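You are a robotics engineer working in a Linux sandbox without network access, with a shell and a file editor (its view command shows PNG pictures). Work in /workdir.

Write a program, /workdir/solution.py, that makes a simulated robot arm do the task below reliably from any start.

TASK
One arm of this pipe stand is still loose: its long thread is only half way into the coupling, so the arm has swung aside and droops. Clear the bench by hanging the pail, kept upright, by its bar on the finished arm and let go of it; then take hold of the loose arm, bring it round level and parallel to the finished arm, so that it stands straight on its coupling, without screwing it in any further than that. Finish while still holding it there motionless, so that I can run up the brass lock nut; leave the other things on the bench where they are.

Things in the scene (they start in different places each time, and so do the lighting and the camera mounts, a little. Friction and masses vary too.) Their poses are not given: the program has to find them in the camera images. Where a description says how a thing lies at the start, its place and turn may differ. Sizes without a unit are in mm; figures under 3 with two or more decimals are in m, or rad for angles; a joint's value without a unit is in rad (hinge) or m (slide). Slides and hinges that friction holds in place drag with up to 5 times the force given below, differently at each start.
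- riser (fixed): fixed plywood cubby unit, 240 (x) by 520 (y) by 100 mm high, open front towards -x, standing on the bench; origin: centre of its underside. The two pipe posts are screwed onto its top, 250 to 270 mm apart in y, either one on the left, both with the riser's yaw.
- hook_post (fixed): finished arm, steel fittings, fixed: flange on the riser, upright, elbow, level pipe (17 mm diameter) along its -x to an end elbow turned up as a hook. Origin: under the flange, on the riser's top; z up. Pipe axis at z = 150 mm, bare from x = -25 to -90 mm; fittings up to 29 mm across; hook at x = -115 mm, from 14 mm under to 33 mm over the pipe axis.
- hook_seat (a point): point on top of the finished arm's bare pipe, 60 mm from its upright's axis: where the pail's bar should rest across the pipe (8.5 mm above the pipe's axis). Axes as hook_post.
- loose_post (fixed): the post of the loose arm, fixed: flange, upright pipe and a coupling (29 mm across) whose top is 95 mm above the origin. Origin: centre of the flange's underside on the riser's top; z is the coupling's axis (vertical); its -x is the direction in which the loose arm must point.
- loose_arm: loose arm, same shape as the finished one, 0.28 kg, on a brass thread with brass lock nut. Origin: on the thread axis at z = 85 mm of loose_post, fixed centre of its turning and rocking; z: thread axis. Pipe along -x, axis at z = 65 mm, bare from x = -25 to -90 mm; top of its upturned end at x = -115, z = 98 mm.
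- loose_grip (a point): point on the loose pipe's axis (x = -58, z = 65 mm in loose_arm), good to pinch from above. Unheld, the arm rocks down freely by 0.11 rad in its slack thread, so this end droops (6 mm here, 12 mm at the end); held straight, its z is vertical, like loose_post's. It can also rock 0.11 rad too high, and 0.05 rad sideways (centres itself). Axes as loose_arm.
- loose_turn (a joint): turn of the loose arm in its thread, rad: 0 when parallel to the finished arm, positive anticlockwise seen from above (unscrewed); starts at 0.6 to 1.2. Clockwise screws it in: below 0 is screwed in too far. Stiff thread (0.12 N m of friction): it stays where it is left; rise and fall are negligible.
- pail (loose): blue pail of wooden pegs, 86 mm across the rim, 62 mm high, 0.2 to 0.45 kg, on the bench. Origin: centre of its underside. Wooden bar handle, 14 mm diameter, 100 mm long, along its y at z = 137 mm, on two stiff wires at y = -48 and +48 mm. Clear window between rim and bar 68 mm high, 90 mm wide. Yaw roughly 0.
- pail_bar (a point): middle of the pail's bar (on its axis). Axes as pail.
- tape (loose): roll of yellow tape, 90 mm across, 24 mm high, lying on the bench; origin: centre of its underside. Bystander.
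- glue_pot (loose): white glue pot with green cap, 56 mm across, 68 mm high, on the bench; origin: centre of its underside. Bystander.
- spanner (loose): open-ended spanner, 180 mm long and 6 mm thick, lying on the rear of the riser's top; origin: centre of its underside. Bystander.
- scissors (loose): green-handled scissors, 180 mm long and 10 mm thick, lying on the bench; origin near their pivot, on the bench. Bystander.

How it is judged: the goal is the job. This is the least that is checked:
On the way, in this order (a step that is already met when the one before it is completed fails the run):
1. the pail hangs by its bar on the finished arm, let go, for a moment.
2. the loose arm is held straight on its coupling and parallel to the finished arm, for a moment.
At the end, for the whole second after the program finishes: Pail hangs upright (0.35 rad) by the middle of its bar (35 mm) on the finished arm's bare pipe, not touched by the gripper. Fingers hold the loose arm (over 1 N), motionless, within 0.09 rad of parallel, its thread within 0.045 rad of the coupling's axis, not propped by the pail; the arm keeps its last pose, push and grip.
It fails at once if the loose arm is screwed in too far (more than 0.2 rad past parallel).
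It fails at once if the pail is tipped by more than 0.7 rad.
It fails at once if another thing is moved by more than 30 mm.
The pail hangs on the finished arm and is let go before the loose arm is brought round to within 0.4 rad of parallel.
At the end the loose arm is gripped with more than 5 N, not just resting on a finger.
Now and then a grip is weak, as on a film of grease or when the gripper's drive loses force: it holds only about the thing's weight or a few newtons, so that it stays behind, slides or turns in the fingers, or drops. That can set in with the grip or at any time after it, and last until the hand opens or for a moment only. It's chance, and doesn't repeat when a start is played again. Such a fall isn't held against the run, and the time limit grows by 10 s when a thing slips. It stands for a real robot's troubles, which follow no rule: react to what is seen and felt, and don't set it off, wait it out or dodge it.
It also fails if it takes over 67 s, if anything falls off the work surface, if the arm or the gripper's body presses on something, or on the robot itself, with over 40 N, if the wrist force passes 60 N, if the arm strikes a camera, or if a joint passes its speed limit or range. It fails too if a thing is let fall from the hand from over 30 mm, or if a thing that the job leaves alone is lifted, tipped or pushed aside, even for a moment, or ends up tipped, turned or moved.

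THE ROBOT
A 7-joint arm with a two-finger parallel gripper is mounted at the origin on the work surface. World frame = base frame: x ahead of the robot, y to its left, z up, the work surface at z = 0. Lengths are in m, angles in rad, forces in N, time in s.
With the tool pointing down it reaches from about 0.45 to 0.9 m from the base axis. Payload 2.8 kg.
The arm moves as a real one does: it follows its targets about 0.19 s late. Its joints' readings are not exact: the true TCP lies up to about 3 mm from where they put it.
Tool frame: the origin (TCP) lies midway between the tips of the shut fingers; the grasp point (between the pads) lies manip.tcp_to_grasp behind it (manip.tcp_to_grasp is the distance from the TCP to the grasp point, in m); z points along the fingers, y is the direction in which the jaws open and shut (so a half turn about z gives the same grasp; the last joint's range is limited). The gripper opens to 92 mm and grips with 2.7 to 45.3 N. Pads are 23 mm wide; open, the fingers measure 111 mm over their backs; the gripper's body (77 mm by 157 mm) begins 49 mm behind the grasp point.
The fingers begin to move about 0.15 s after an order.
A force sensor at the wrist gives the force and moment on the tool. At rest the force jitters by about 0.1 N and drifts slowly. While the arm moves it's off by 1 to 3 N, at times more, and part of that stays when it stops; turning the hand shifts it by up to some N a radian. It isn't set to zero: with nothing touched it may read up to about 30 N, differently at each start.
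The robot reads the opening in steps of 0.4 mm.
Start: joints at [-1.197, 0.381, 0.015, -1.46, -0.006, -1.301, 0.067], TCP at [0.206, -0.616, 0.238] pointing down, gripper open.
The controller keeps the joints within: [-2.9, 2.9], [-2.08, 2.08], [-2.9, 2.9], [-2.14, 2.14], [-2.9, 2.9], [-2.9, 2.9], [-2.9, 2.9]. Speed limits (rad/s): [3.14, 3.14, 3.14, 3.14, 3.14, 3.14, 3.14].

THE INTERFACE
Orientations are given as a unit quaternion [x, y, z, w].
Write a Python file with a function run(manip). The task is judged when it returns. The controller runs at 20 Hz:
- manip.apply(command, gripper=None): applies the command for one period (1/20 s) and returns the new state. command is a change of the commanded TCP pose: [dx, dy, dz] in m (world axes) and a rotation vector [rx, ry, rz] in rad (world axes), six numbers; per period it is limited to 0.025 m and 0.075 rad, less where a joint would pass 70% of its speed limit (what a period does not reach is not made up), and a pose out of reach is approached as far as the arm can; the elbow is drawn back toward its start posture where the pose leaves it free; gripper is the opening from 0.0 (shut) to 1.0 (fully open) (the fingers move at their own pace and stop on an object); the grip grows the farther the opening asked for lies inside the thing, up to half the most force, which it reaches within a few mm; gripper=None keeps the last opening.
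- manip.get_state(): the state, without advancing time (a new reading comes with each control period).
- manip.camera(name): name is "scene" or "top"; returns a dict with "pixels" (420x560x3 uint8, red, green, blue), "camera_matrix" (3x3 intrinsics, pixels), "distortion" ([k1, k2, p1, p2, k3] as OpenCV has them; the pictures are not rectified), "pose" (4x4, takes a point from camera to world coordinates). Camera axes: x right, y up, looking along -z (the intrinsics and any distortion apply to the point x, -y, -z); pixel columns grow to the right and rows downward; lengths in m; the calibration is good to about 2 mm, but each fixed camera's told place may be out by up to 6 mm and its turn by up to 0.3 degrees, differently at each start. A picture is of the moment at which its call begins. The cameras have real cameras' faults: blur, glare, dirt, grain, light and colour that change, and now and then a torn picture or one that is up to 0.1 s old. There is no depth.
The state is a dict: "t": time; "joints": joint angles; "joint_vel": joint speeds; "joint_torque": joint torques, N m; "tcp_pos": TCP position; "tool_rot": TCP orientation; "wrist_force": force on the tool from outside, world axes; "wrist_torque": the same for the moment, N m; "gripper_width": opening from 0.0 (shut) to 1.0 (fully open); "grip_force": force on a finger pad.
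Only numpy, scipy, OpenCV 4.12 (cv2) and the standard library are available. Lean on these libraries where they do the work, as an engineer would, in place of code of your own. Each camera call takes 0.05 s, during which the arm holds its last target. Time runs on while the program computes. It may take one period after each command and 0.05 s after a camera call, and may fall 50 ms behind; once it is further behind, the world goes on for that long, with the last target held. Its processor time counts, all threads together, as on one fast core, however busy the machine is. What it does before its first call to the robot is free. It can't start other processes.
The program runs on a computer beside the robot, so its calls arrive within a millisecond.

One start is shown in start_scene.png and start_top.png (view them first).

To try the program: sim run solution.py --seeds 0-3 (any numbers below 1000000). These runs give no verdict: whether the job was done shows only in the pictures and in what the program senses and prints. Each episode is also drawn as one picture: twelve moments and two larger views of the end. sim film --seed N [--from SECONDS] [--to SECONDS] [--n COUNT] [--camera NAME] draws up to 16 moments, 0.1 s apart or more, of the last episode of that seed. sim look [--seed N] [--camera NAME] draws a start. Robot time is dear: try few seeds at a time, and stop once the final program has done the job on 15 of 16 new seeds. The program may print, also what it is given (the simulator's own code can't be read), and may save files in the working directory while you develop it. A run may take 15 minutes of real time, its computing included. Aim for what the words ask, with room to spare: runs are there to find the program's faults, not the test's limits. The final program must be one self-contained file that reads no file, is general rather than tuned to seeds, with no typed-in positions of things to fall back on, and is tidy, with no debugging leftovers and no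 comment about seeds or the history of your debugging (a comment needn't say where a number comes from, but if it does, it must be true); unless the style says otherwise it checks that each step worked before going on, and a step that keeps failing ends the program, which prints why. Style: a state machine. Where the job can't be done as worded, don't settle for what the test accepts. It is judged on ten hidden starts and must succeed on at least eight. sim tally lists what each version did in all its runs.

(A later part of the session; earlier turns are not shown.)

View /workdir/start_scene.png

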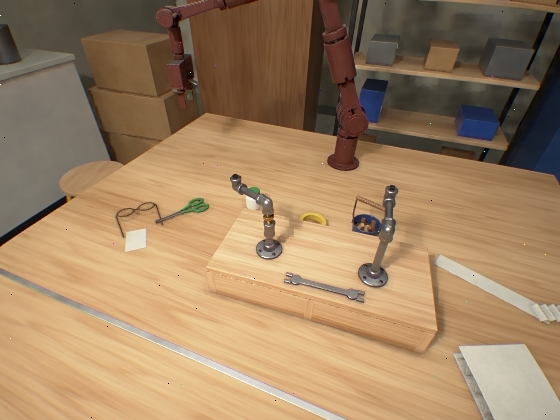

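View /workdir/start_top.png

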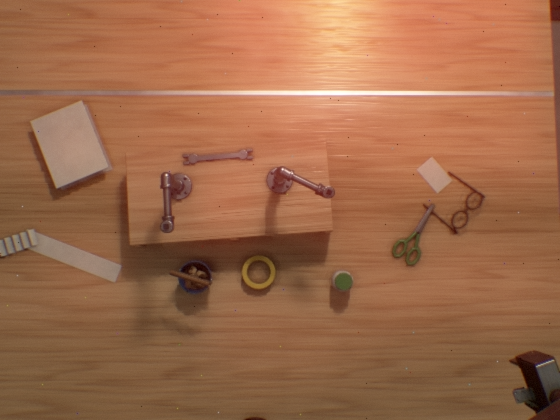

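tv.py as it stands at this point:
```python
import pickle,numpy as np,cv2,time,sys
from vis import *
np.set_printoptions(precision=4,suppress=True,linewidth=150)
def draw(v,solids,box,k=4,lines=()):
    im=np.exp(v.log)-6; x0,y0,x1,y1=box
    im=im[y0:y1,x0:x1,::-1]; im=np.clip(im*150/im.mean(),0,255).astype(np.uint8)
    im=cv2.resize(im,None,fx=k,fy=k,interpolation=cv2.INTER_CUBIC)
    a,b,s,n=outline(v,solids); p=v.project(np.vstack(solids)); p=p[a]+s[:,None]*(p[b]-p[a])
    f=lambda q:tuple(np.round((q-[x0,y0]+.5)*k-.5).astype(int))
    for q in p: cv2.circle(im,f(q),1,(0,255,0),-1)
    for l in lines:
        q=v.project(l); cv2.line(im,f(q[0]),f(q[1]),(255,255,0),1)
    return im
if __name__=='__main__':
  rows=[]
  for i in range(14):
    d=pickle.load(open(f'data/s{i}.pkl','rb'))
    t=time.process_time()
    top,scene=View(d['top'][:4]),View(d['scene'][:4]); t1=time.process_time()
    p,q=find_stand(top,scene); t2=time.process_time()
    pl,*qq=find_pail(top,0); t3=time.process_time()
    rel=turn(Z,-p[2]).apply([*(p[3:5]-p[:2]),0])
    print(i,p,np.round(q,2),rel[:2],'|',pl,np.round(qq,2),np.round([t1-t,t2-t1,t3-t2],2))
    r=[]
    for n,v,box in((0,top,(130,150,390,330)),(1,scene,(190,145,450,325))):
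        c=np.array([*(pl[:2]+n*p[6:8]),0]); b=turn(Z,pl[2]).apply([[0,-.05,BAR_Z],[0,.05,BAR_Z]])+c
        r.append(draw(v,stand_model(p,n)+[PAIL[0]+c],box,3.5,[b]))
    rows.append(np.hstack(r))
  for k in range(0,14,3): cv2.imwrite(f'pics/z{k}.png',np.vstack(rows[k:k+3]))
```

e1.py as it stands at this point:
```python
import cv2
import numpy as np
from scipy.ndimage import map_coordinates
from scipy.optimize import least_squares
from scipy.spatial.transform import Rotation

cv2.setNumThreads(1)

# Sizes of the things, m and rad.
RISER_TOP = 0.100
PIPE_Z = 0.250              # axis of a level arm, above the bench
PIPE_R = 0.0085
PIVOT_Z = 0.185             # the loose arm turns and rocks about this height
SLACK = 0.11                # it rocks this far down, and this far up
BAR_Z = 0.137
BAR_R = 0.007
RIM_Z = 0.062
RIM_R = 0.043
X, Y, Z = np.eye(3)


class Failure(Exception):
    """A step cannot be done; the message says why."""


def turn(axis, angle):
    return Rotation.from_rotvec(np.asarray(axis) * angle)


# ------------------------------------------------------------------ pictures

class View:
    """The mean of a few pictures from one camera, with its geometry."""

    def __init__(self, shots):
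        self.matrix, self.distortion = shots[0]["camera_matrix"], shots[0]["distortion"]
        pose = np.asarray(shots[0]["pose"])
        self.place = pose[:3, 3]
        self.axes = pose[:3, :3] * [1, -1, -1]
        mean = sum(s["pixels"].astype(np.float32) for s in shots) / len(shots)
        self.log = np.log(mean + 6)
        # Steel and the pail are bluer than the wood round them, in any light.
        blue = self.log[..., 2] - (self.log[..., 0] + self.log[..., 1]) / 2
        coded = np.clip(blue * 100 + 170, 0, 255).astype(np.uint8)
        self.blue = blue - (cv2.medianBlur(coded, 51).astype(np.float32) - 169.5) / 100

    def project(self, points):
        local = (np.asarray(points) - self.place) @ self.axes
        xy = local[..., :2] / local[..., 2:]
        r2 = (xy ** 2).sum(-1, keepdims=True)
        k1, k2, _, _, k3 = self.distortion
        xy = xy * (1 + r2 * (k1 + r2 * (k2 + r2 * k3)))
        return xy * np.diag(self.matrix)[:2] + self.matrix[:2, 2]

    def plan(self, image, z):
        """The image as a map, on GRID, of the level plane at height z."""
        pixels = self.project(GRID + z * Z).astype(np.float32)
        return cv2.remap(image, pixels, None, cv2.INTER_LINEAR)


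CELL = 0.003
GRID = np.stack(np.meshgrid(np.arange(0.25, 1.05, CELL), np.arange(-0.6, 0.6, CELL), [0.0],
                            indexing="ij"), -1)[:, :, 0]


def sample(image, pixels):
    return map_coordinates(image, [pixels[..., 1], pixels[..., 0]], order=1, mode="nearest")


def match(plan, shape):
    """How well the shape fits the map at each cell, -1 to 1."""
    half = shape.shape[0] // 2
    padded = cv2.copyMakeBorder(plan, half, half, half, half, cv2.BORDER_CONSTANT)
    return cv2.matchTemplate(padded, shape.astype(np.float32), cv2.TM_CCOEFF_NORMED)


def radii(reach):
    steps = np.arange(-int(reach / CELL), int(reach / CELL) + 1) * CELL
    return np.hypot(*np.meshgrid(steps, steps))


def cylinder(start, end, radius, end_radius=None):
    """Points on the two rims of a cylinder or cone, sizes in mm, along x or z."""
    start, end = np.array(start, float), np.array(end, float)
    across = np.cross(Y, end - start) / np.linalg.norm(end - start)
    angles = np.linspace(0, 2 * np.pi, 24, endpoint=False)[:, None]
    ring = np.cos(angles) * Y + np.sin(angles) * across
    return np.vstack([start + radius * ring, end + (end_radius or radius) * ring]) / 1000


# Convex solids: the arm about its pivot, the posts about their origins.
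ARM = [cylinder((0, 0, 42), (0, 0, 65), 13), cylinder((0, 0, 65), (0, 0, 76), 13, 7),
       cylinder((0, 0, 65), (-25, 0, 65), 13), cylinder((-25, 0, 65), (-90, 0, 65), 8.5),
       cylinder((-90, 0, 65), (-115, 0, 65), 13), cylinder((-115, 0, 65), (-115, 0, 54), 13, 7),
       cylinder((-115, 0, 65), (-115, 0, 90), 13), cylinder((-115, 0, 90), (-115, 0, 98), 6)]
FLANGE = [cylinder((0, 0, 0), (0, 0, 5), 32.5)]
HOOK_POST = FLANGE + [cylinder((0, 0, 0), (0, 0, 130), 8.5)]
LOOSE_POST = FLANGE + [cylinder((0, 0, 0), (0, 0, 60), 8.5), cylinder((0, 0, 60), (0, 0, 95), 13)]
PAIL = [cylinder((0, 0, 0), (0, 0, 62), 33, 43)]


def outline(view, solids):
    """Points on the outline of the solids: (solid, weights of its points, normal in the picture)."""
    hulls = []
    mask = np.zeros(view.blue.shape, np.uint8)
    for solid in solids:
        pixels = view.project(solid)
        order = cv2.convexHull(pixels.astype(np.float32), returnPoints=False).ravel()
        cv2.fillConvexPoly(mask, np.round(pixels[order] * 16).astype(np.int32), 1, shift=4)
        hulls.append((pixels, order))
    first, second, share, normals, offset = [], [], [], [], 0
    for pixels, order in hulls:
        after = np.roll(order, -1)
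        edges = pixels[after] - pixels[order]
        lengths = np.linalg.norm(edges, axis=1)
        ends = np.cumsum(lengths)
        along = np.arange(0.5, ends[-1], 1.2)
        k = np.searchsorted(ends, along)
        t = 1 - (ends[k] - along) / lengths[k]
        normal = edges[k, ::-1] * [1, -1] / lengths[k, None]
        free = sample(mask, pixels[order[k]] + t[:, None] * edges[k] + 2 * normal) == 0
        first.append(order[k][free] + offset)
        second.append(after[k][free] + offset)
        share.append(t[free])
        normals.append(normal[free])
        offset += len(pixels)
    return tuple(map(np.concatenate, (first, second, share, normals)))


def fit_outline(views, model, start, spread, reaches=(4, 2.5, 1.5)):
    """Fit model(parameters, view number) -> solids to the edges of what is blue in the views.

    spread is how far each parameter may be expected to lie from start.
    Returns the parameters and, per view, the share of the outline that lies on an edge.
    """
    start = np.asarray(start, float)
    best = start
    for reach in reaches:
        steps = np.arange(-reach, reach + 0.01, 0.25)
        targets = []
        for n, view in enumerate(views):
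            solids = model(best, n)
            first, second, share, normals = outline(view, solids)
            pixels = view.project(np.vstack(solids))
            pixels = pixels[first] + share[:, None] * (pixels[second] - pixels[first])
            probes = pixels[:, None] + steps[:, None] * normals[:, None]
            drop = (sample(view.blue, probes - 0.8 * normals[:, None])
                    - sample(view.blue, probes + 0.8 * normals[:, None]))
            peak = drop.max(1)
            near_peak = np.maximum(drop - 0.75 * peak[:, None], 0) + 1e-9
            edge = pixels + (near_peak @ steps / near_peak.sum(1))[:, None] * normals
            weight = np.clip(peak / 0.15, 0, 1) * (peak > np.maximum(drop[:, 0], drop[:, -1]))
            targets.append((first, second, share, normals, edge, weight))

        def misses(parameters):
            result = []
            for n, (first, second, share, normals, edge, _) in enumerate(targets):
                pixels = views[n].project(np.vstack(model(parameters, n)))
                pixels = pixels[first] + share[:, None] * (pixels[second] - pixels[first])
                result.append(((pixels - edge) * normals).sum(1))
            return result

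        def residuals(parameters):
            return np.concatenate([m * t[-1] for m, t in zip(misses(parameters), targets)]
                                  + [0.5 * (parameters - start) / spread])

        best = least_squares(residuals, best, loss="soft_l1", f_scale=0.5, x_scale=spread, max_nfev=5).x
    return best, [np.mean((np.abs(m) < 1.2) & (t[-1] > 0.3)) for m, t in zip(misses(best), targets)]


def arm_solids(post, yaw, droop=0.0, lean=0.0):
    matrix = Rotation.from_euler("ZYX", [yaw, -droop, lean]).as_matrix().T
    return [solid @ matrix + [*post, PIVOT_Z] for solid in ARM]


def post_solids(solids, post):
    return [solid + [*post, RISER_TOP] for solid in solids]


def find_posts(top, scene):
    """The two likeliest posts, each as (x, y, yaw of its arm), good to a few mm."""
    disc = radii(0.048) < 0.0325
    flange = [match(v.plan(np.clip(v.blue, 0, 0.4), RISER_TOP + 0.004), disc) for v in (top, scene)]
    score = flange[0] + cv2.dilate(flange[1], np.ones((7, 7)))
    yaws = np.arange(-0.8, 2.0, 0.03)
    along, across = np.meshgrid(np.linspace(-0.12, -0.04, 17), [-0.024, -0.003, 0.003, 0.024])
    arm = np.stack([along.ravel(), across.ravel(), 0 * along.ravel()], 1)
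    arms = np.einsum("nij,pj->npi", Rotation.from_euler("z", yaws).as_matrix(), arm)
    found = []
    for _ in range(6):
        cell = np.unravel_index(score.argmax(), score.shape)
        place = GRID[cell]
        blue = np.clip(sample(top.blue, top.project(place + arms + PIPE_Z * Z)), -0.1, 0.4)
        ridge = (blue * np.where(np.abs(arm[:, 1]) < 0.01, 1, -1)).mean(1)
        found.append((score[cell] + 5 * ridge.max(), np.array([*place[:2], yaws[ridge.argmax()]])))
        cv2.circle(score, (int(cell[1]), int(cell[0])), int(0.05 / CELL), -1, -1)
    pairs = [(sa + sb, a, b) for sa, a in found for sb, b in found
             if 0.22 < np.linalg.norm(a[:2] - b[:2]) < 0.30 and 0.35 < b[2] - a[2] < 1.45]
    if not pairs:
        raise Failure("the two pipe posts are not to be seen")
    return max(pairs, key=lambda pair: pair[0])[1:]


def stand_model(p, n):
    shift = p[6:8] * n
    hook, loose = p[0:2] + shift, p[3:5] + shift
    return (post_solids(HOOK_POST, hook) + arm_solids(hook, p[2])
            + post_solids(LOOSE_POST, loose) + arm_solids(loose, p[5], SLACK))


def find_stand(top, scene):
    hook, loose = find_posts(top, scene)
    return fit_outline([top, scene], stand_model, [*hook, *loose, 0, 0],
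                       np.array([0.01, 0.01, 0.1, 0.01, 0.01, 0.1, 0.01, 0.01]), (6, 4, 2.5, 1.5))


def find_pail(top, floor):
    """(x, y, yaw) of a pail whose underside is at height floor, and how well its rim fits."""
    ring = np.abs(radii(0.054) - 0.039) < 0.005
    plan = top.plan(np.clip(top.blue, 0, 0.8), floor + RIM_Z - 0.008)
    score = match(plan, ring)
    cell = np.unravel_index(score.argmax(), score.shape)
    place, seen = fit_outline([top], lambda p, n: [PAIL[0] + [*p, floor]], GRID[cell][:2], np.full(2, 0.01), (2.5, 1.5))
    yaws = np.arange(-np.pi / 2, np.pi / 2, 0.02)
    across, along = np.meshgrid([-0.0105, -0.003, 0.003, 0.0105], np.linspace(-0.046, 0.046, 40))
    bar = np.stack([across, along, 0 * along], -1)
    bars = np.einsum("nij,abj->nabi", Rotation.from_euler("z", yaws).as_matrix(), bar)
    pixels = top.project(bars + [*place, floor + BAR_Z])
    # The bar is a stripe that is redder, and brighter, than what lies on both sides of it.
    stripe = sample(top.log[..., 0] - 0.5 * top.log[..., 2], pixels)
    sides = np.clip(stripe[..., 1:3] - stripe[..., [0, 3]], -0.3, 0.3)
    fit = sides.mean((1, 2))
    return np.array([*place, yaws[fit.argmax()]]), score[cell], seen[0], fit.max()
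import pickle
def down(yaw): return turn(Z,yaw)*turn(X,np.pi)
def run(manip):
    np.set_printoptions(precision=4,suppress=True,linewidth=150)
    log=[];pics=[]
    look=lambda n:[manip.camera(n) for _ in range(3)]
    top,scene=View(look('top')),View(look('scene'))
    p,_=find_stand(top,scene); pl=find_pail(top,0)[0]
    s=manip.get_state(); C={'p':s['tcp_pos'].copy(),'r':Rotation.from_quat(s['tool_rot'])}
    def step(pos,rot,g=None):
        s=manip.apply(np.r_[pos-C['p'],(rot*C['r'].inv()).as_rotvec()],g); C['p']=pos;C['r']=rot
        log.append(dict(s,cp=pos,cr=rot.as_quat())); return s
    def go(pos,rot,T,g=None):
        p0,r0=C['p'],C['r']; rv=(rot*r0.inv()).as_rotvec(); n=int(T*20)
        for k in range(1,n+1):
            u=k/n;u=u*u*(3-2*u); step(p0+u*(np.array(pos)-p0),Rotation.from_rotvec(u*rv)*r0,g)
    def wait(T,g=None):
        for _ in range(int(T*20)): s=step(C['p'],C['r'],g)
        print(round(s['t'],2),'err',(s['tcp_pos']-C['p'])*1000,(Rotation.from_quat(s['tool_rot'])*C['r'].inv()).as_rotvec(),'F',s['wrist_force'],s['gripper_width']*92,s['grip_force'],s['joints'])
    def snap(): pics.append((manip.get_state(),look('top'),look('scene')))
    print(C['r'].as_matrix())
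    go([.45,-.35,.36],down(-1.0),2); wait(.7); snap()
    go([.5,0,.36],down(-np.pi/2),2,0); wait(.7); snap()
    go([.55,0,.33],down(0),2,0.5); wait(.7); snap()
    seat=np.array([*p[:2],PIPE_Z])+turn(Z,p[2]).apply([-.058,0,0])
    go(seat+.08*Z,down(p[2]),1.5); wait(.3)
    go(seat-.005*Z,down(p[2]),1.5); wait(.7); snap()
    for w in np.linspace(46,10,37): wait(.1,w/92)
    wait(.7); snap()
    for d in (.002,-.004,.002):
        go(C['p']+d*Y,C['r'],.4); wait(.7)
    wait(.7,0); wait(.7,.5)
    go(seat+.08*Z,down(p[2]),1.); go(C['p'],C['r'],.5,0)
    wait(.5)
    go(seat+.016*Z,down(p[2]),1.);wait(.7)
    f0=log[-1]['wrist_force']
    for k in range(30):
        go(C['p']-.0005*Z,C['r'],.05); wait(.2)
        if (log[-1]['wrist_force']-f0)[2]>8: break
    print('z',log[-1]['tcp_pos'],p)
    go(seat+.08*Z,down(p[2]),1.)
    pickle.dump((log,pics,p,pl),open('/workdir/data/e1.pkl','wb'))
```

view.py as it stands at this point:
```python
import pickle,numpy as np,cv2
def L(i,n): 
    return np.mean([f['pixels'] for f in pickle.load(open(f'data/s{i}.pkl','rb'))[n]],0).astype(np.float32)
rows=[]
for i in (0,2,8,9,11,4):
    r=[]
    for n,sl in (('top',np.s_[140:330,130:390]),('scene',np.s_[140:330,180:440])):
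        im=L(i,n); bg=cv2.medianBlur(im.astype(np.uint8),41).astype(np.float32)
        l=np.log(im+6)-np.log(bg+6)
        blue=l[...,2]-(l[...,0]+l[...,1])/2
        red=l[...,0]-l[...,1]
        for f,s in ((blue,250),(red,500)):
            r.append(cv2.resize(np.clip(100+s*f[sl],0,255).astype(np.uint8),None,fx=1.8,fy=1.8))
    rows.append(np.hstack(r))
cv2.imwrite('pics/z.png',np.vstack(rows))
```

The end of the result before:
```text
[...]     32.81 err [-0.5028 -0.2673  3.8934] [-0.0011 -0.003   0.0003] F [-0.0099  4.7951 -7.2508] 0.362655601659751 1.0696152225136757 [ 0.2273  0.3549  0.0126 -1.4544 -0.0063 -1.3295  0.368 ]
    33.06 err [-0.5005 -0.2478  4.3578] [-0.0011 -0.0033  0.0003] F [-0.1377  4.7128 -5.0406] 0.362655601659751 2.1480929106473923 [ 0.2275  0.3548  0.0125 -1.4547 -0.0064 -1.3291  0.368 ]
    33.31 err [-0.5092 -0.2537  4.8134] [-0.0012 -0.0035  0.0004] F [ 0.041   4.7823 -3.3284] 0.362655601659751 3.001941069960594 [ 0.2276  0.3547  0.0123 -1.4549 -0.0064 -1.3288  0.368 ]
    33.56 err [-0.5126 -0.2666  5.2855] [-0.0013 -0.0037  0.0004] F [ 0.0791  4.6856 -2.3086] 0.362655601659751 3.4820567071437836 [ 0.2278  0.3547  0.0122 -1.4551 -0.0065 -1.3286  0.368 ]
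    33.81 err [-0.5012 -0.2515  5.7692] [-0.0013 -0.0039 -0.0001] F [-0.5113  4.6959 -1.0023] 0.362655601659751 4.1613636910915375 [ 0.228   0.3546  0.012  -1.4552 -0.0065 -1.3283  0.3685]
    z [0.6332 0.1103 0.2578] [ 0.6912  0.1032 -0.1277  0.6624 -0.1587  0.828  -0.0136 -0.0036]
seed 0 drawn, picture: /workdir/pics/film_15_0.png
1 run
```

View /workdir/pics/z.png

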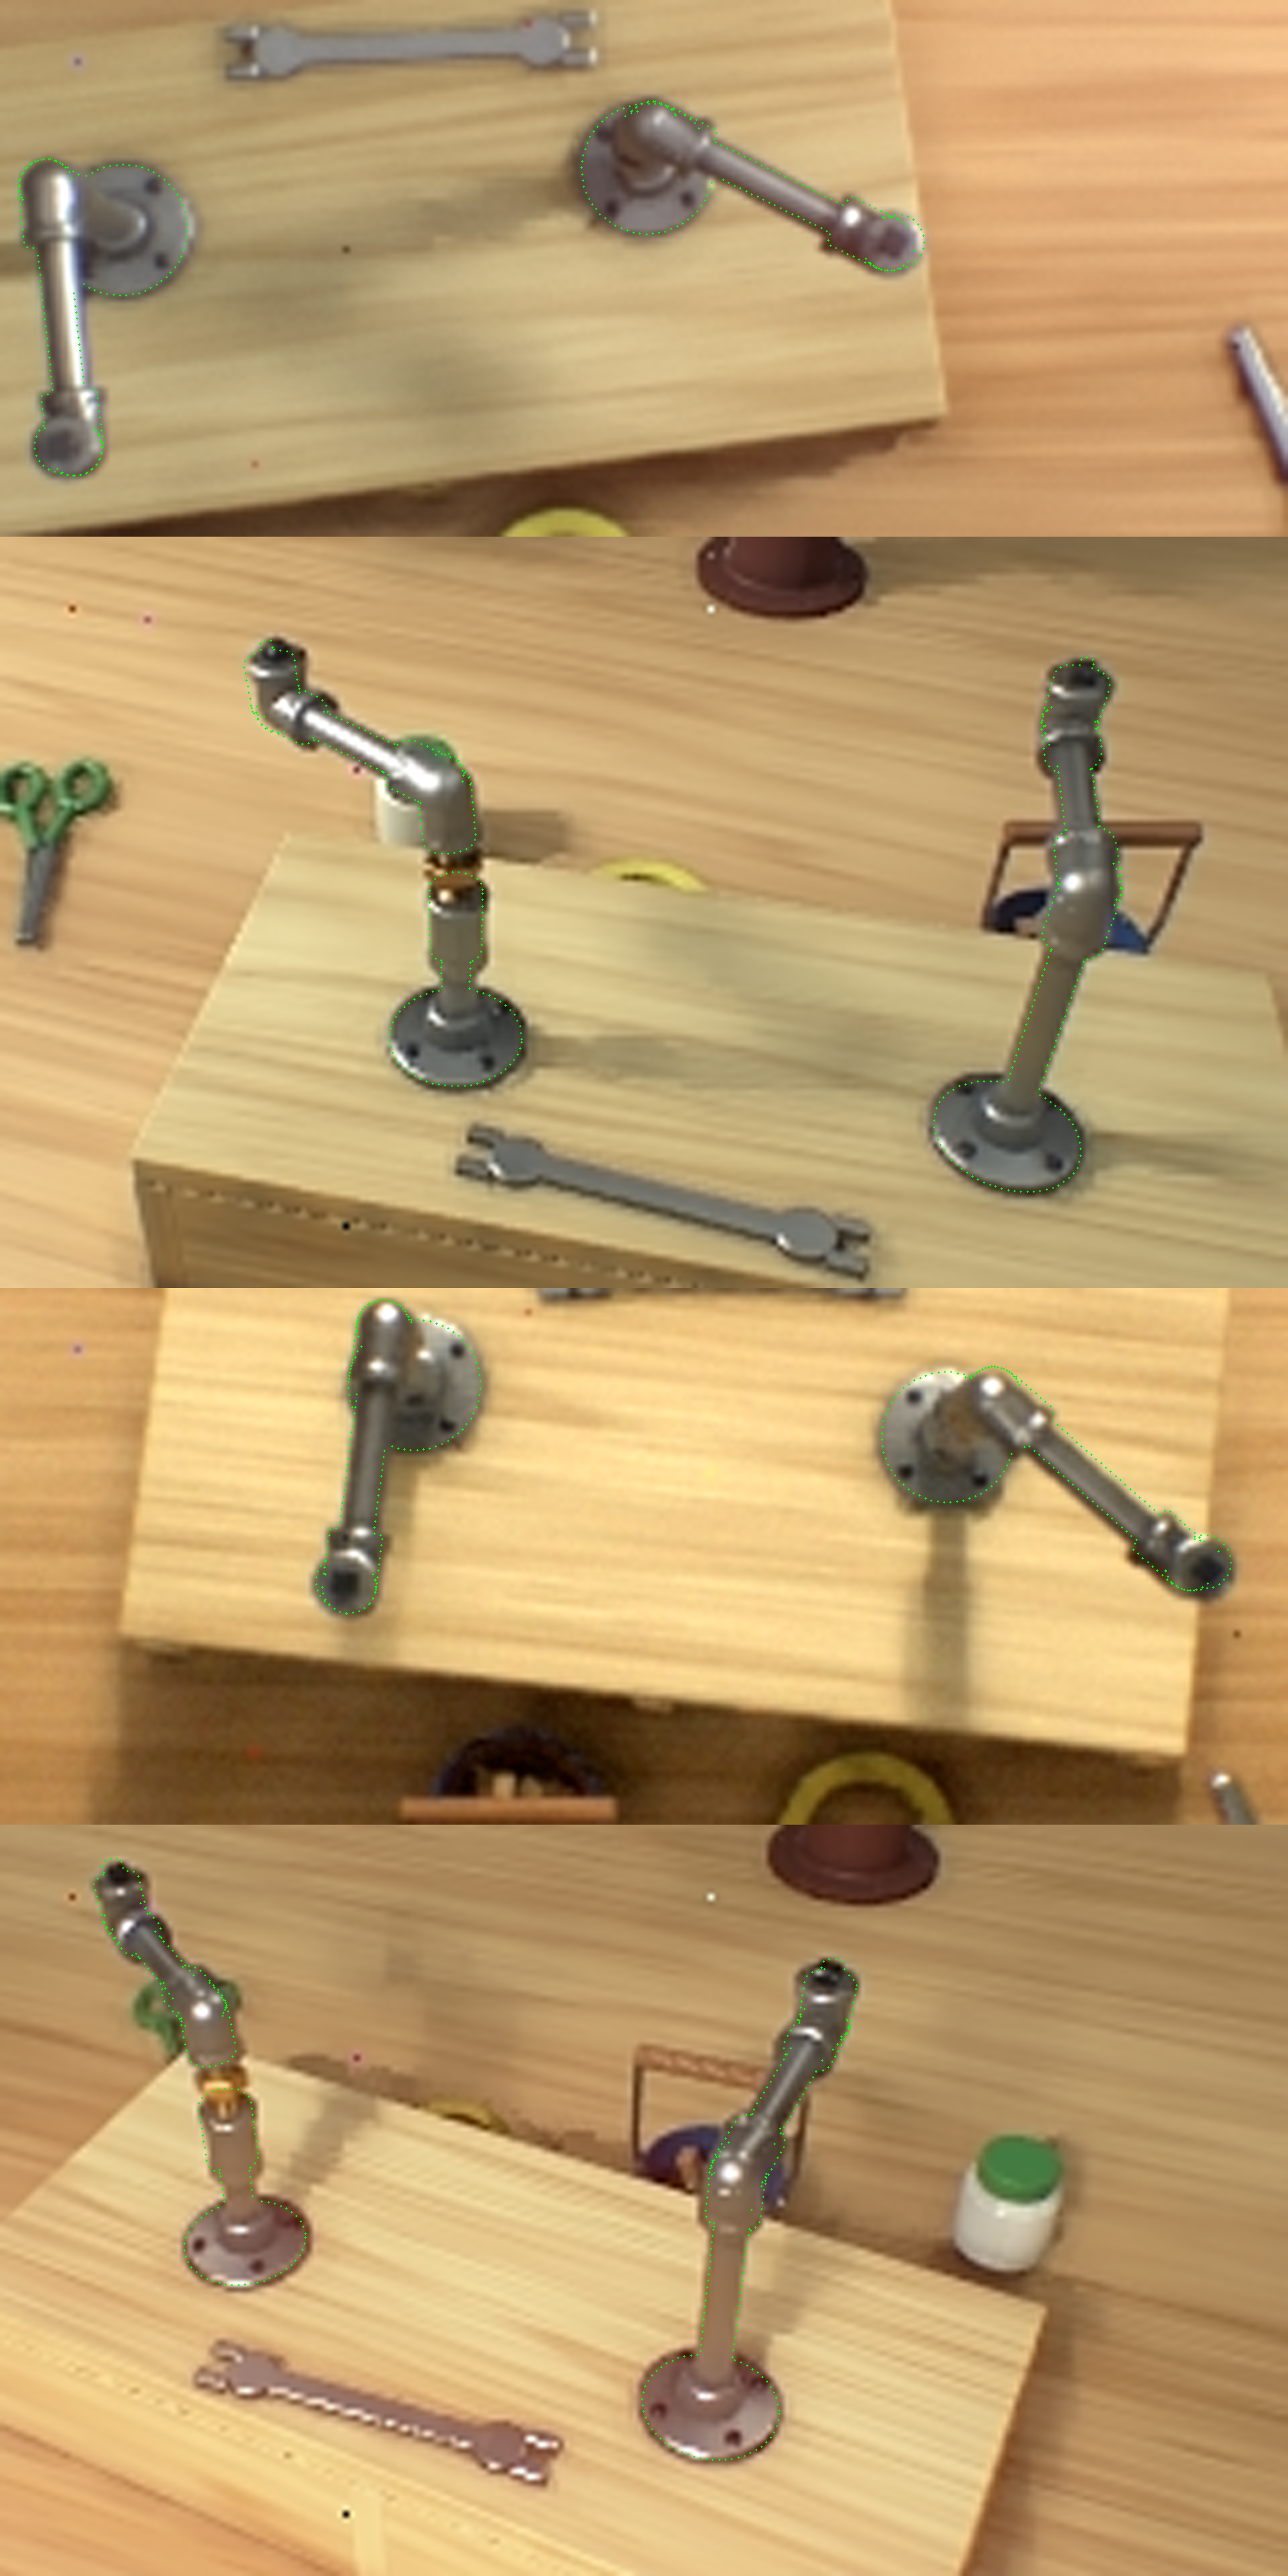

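```bash
cd /workdir; python3 -c "import matplotlib" ; cat > plot.py <<'E'
import numpy as np,cv2
def plot(panels,fn,W=1700,H=260):
    out=[]
    for name,t,Yv in panels:
        Yv=np.array(Yv,float); Yv=Yv.reshape(len(t),-1); t=np.array(t)
        im=np.full((H,W,3),255,np.uint8); lo,hi=np.nanmin(Yv),np.nanmax(Yv); hi+=1e-9
        fx=lambda v:70+(v-t[0])/(t[-1]-t[0])*(W-80); fy=lambda v:H-22-(v-lo)/(hi-lo)*(H-44)
        st=10**np.floor(np.log10((hi-lo)/2)); st*= 2 if (hi-lo)/st>10 else 1
        for v in np.arange(np.ceil(lo/st)*st,hi,st):
            cv2.line(im,(70,int(fy(v))),(W,int(fy(v))),(220,220,220)); cv2.putText(im,'%.4g'%round(v,6),(2,int(fy(v))+4),0,.45,(0,0,0))
        for v in np.arange(np.ceil(t[0]),t[-1],1):
            cv2.line(im,(int(fx(v)),15),(int(fx(v)),H-20),(220,220,220)); cv2.putText(im,'%g'%v,(int(fx(v))-6,H-5),0,.4,(0,0,0))
        for k in range(Yv.shape[1]):
            cv2.polylines(im,[np.c_[fx(t),fy(Yv[:,k])].astype(np.int32)],False,[(0,0,255),(0,160,0),(255,0,0),(0,0,0),(0,160,200),(200,0,200),(200,200,0)][k],1,cv2.LINE_AA)
        cv2.putText(im,name,(80,14),0,.55,(0,0,0)); out.append(im)
    cv2.imwrite(fn,np.vstack(out))
E
cat > t3.py <<'E'
from tv import *
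from plot import plot
log,pics,p,pl=pickle.load(open('data/e1.pkl','rb'))
g=lambda k:np.array([s[k] for s in log]); t=g('t')
e=(g('tcp_pos')-g('cp'))*1000; m=t>11
plot([('err all',t,np.clip(e,-30,30)),('F all',t,g('wrist_force')-g('wrist_force')[-1]),('err',t[m],np.clip(e[m],-10,10)),('F',t[m],g('wrist_force')[m]-g('wrist_force')[-1]),('T',t[m],g('wrist_torque')[m]-g('wrist_torque')[-1]),('w,gf',t[m],np.c_[g('gripper_width')*92,g('grip_force')][m])],'pics/p.png')
rows=[]
for s,tp,sc in pics[1:5]:
    r=[]
    for sh in (tp,sc):
        v=View(sh); c=v.project(s['tcp_pos']); x0,y0=(c-[70,60]).astype(int); y0=max(y0,0)
        im=cv2.resize(np.mean([a['pixels'] for a in sh],0).astype(np.uint8)[y0:y0+100,x0:x0+140,::-1],None,fx=5,fy=5,interpolation=cv2.INTER_CUBIC)
        cv2.circle(im,tuple(((c-[x0,y0]+.5)*5).astype(int)),3,(0,255,0),-1); r.append(im)
    rows.append(np.hstack(r))
cv2.imwrite('pics/z.png',np.vstack(rows))
E
python3 t3.py
```

View /workdir/pics/p.png

View /workdir/pics/z.png

View /workdir/pics/film_15_0.png

```text
Traceback (most recent call last):
  File "<string>", line 1, in <module>
    import matplotlib
ModuleNotFoundError: No module named 'matplotlib'
```

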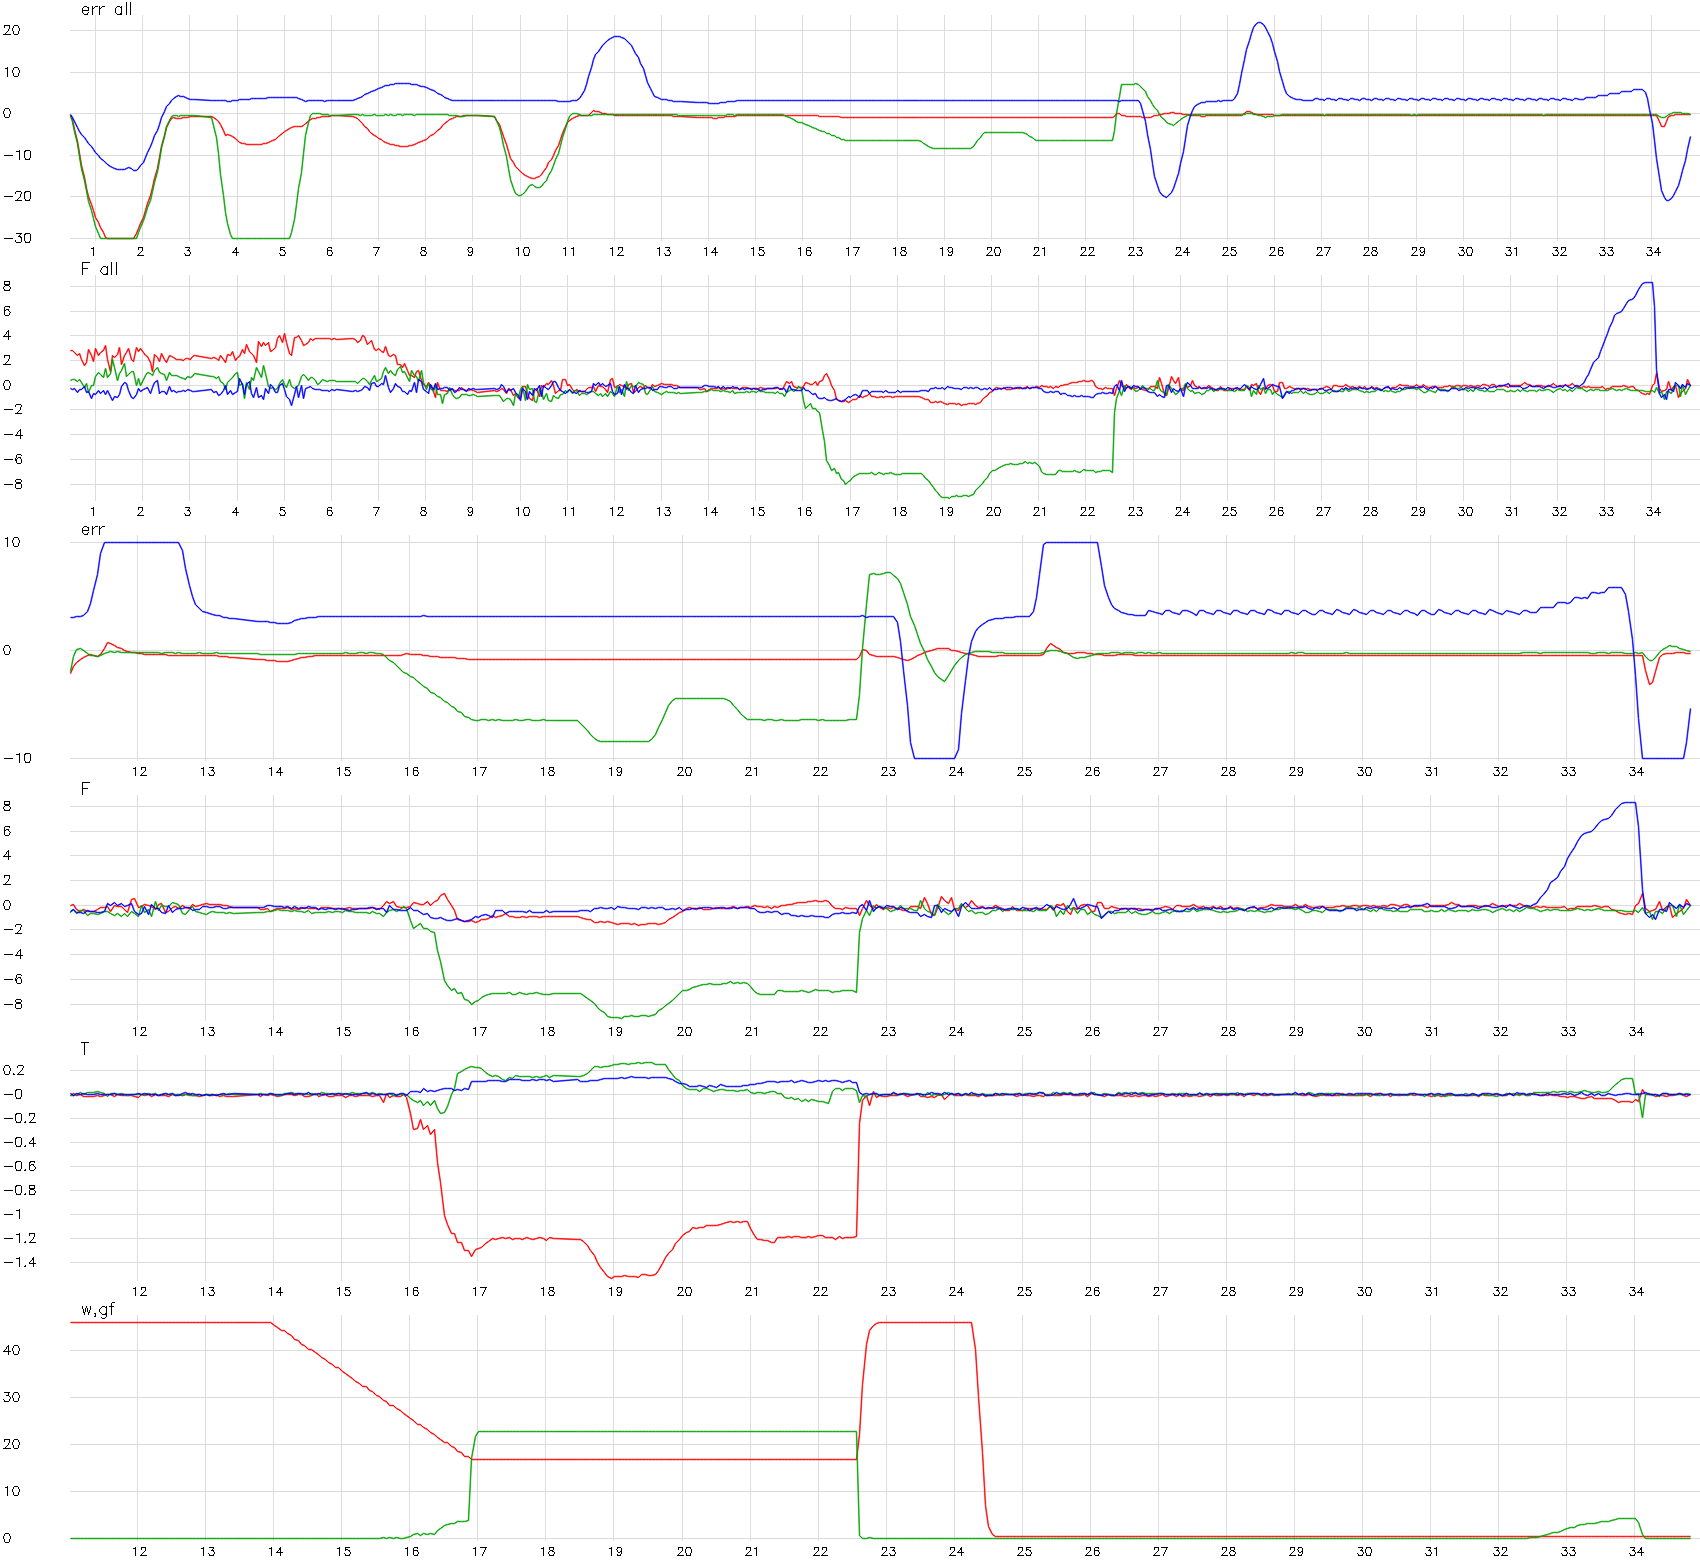

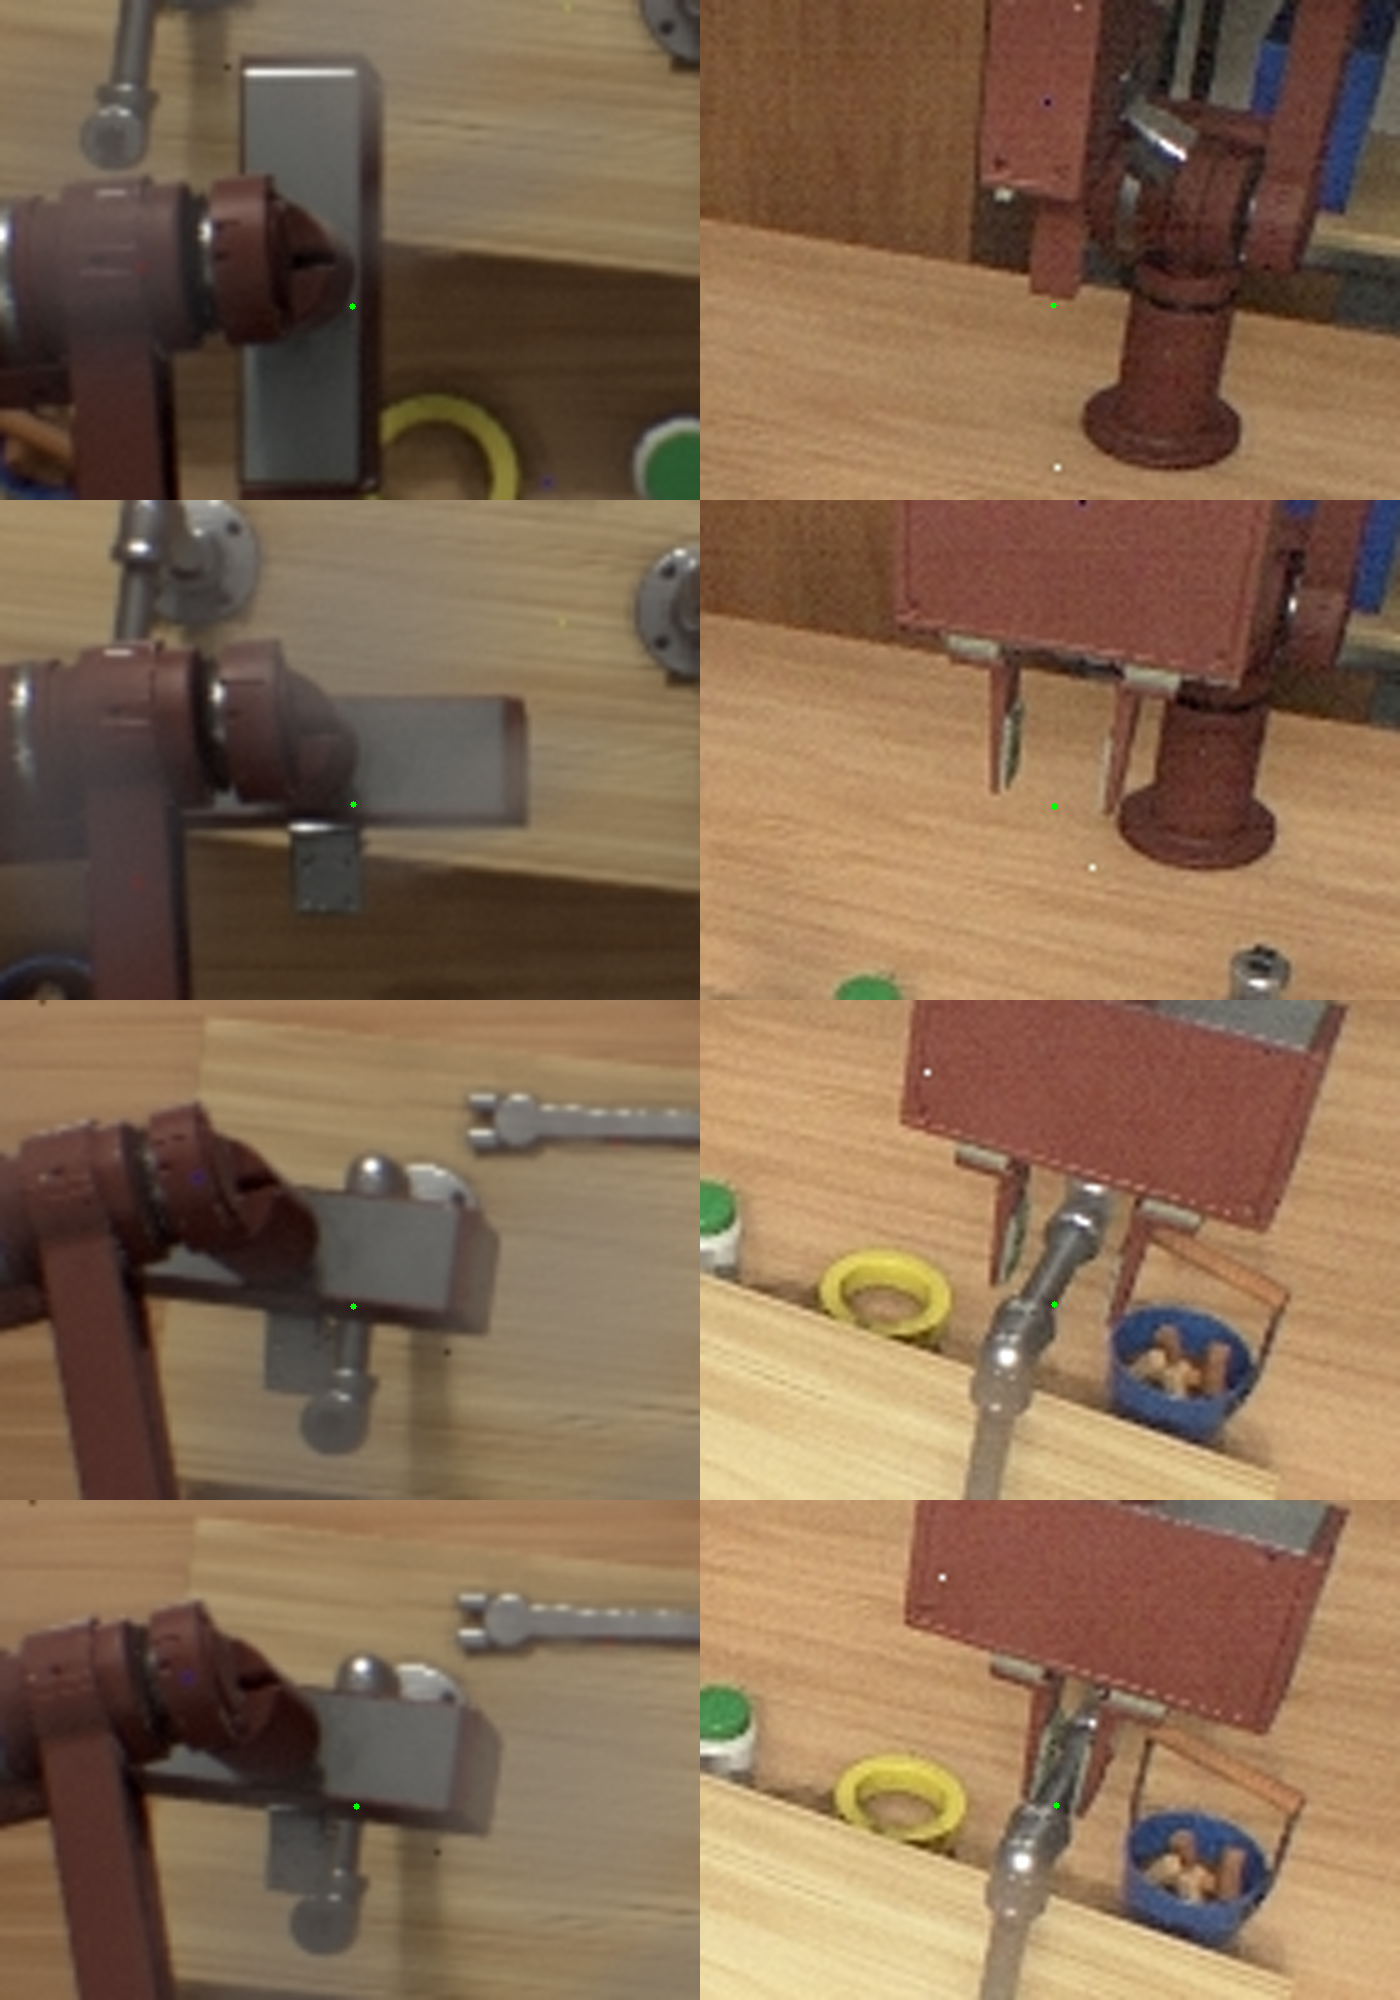

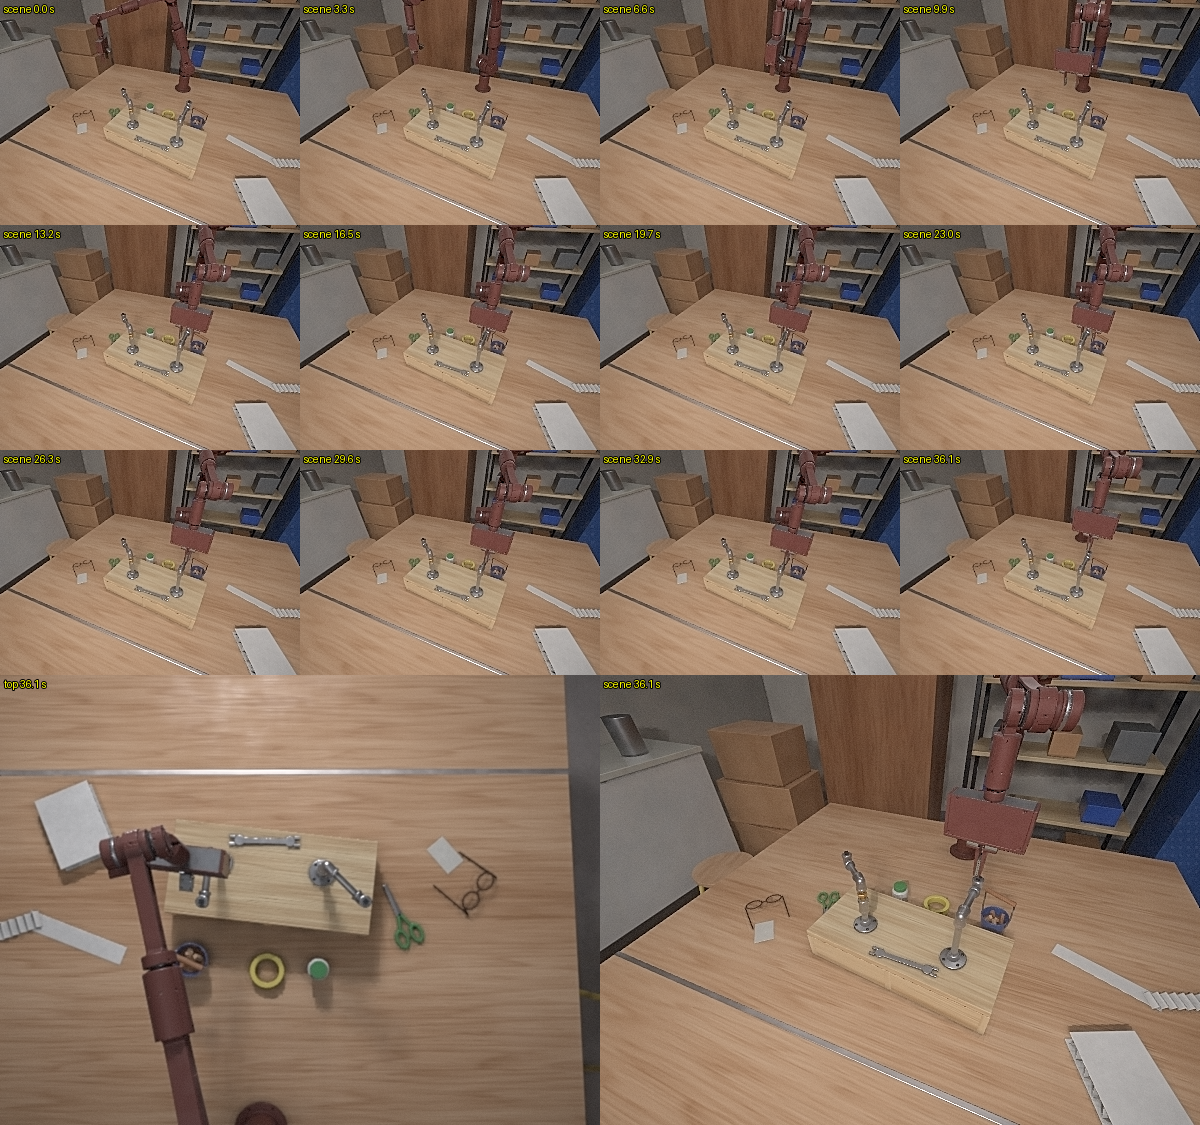

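```bash
cd /workdir; cat > t4.py <<'E'
from tv import *
# lateral colour fringing: affine from green to red / blue on high-passed pictures
for n in('top','scene'):
  for i in (0,1,5,9):
    d=pickle.load(open(f'data/s{i}.pkl','rb')); v=View(d[n])
    def e(c):
        a=cv2.GaussianBlur(v.log[...,c],(0,0),.8); return np.hypot(cv2.Sobel(a,-1,1,0),cv2.Sobel(a,-1,0,1))
    for c in(0,2):
        _,M=cv2.findTransformECC(e(1),e(c),np.eye(2,3,dtype=np.float32),cv2.MOTION_AFFINE,(3,50,1e-6),None,1)
        print(n,i,c,(M[:,:2]-np.eye(2)).ravel(),M@[280,210,1]-[280,210])
for i in range(14):
    d=pickle.load(open(f'data/s{i}.pkl','rb')); top,scene=View(d['top']),View(d['scene'])
    p,_=find_stand(top,scene); pl=find_pail(top,0)[0]
    print(i,turn(Z,-p[2]).apply([*(pl[:2]-(p[:2]+p[3:5])/2),0]))
E
python3 t4.py
```

```text
top 0 0 [ 0.0018 -0.0001  0.0001  0.0018] [ 0.0007 -0.0285]
top 0 2 [-0.0025 -0.0011 -0.0001 -0.0028] [0.0275 0.0148]
top 1 0 [ 0.0017 -0.0006 -0.0001  0.0017] [0.0831 0.0004]
top 1 2 [-0.0024 -0.0006  0.0002 -0.0028] [-0.0259 -0.006 ]
top 5 0 [ 0.0018 -0.0006  0.0001  0.0017] [0.032  0.0052]
top 5 2 [-0.0024 -0.0005 -0.0001 -0.0026] [0.0148 0.0102]
top 9 0 [ 0.002  -0.0008  0.0001  0.0016] [ 0.0403 -0.016 ]
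top 9 2 [-0.0023 -0.0006 -0.0001 -0.0026] [0.0139 0.0157]
scene 0 0 [ 0.0014 -0.0003  0.      0.001 ] [-0.0399 -0.0523]
scene 0 2 [-0.0013 -0.0001 -0.0002 -0.0013] [-0.0037 -0.0153]
scene 1 0 [ 0.0016 -0.0004 -0.      0.0014] [-0.0275 -0.0524]
scene 1 2 [-0.0014  0.0002  0.0001 -0.0015] [ 0.0095 -0.0225]
scene 5 0 [ 0.0016 -0.0005  0.0001  0.001 ] [-0.0448 -0.0635]
scene 5 2 [-0.0015 -0.      0.     -0.0012] [ 0.01   -0.0187]
scene 9 0 [ 0.0017 -0.0004  0.0001  0.001 ] [-0.0575 -0.074 ]
scene 9 2 [-0.0016 -0.0001 -0.0002 -0.0015] [-0.0127 -0.0368]
0 [-0.2533  0.1753  0.    ]
1 [-0.1855  0.1736  0.    ]
2 [-0.2057  0.0557  0.    ]
3 [-0.2083 -0.1757  0.    ]
4 [-0.2299  0.0069  0.    ]
5 [-0.2504  0.1706  0.    ]
6 [-0.2074  0.1283  0.    ]
7 [-0.2497  0.1824  0.    ]
8 [-0.1848  0.1641  0.    ]
9 [-0.206   0.1892  0.    ]
10 [-0.2167 -0.0299  0.    ]
11 [-0.2542 -0.3218  0.    ]
12 [-0.1924 -0.1527  0.    ]
13 [-0.2272  0.1838  0.    ]
```

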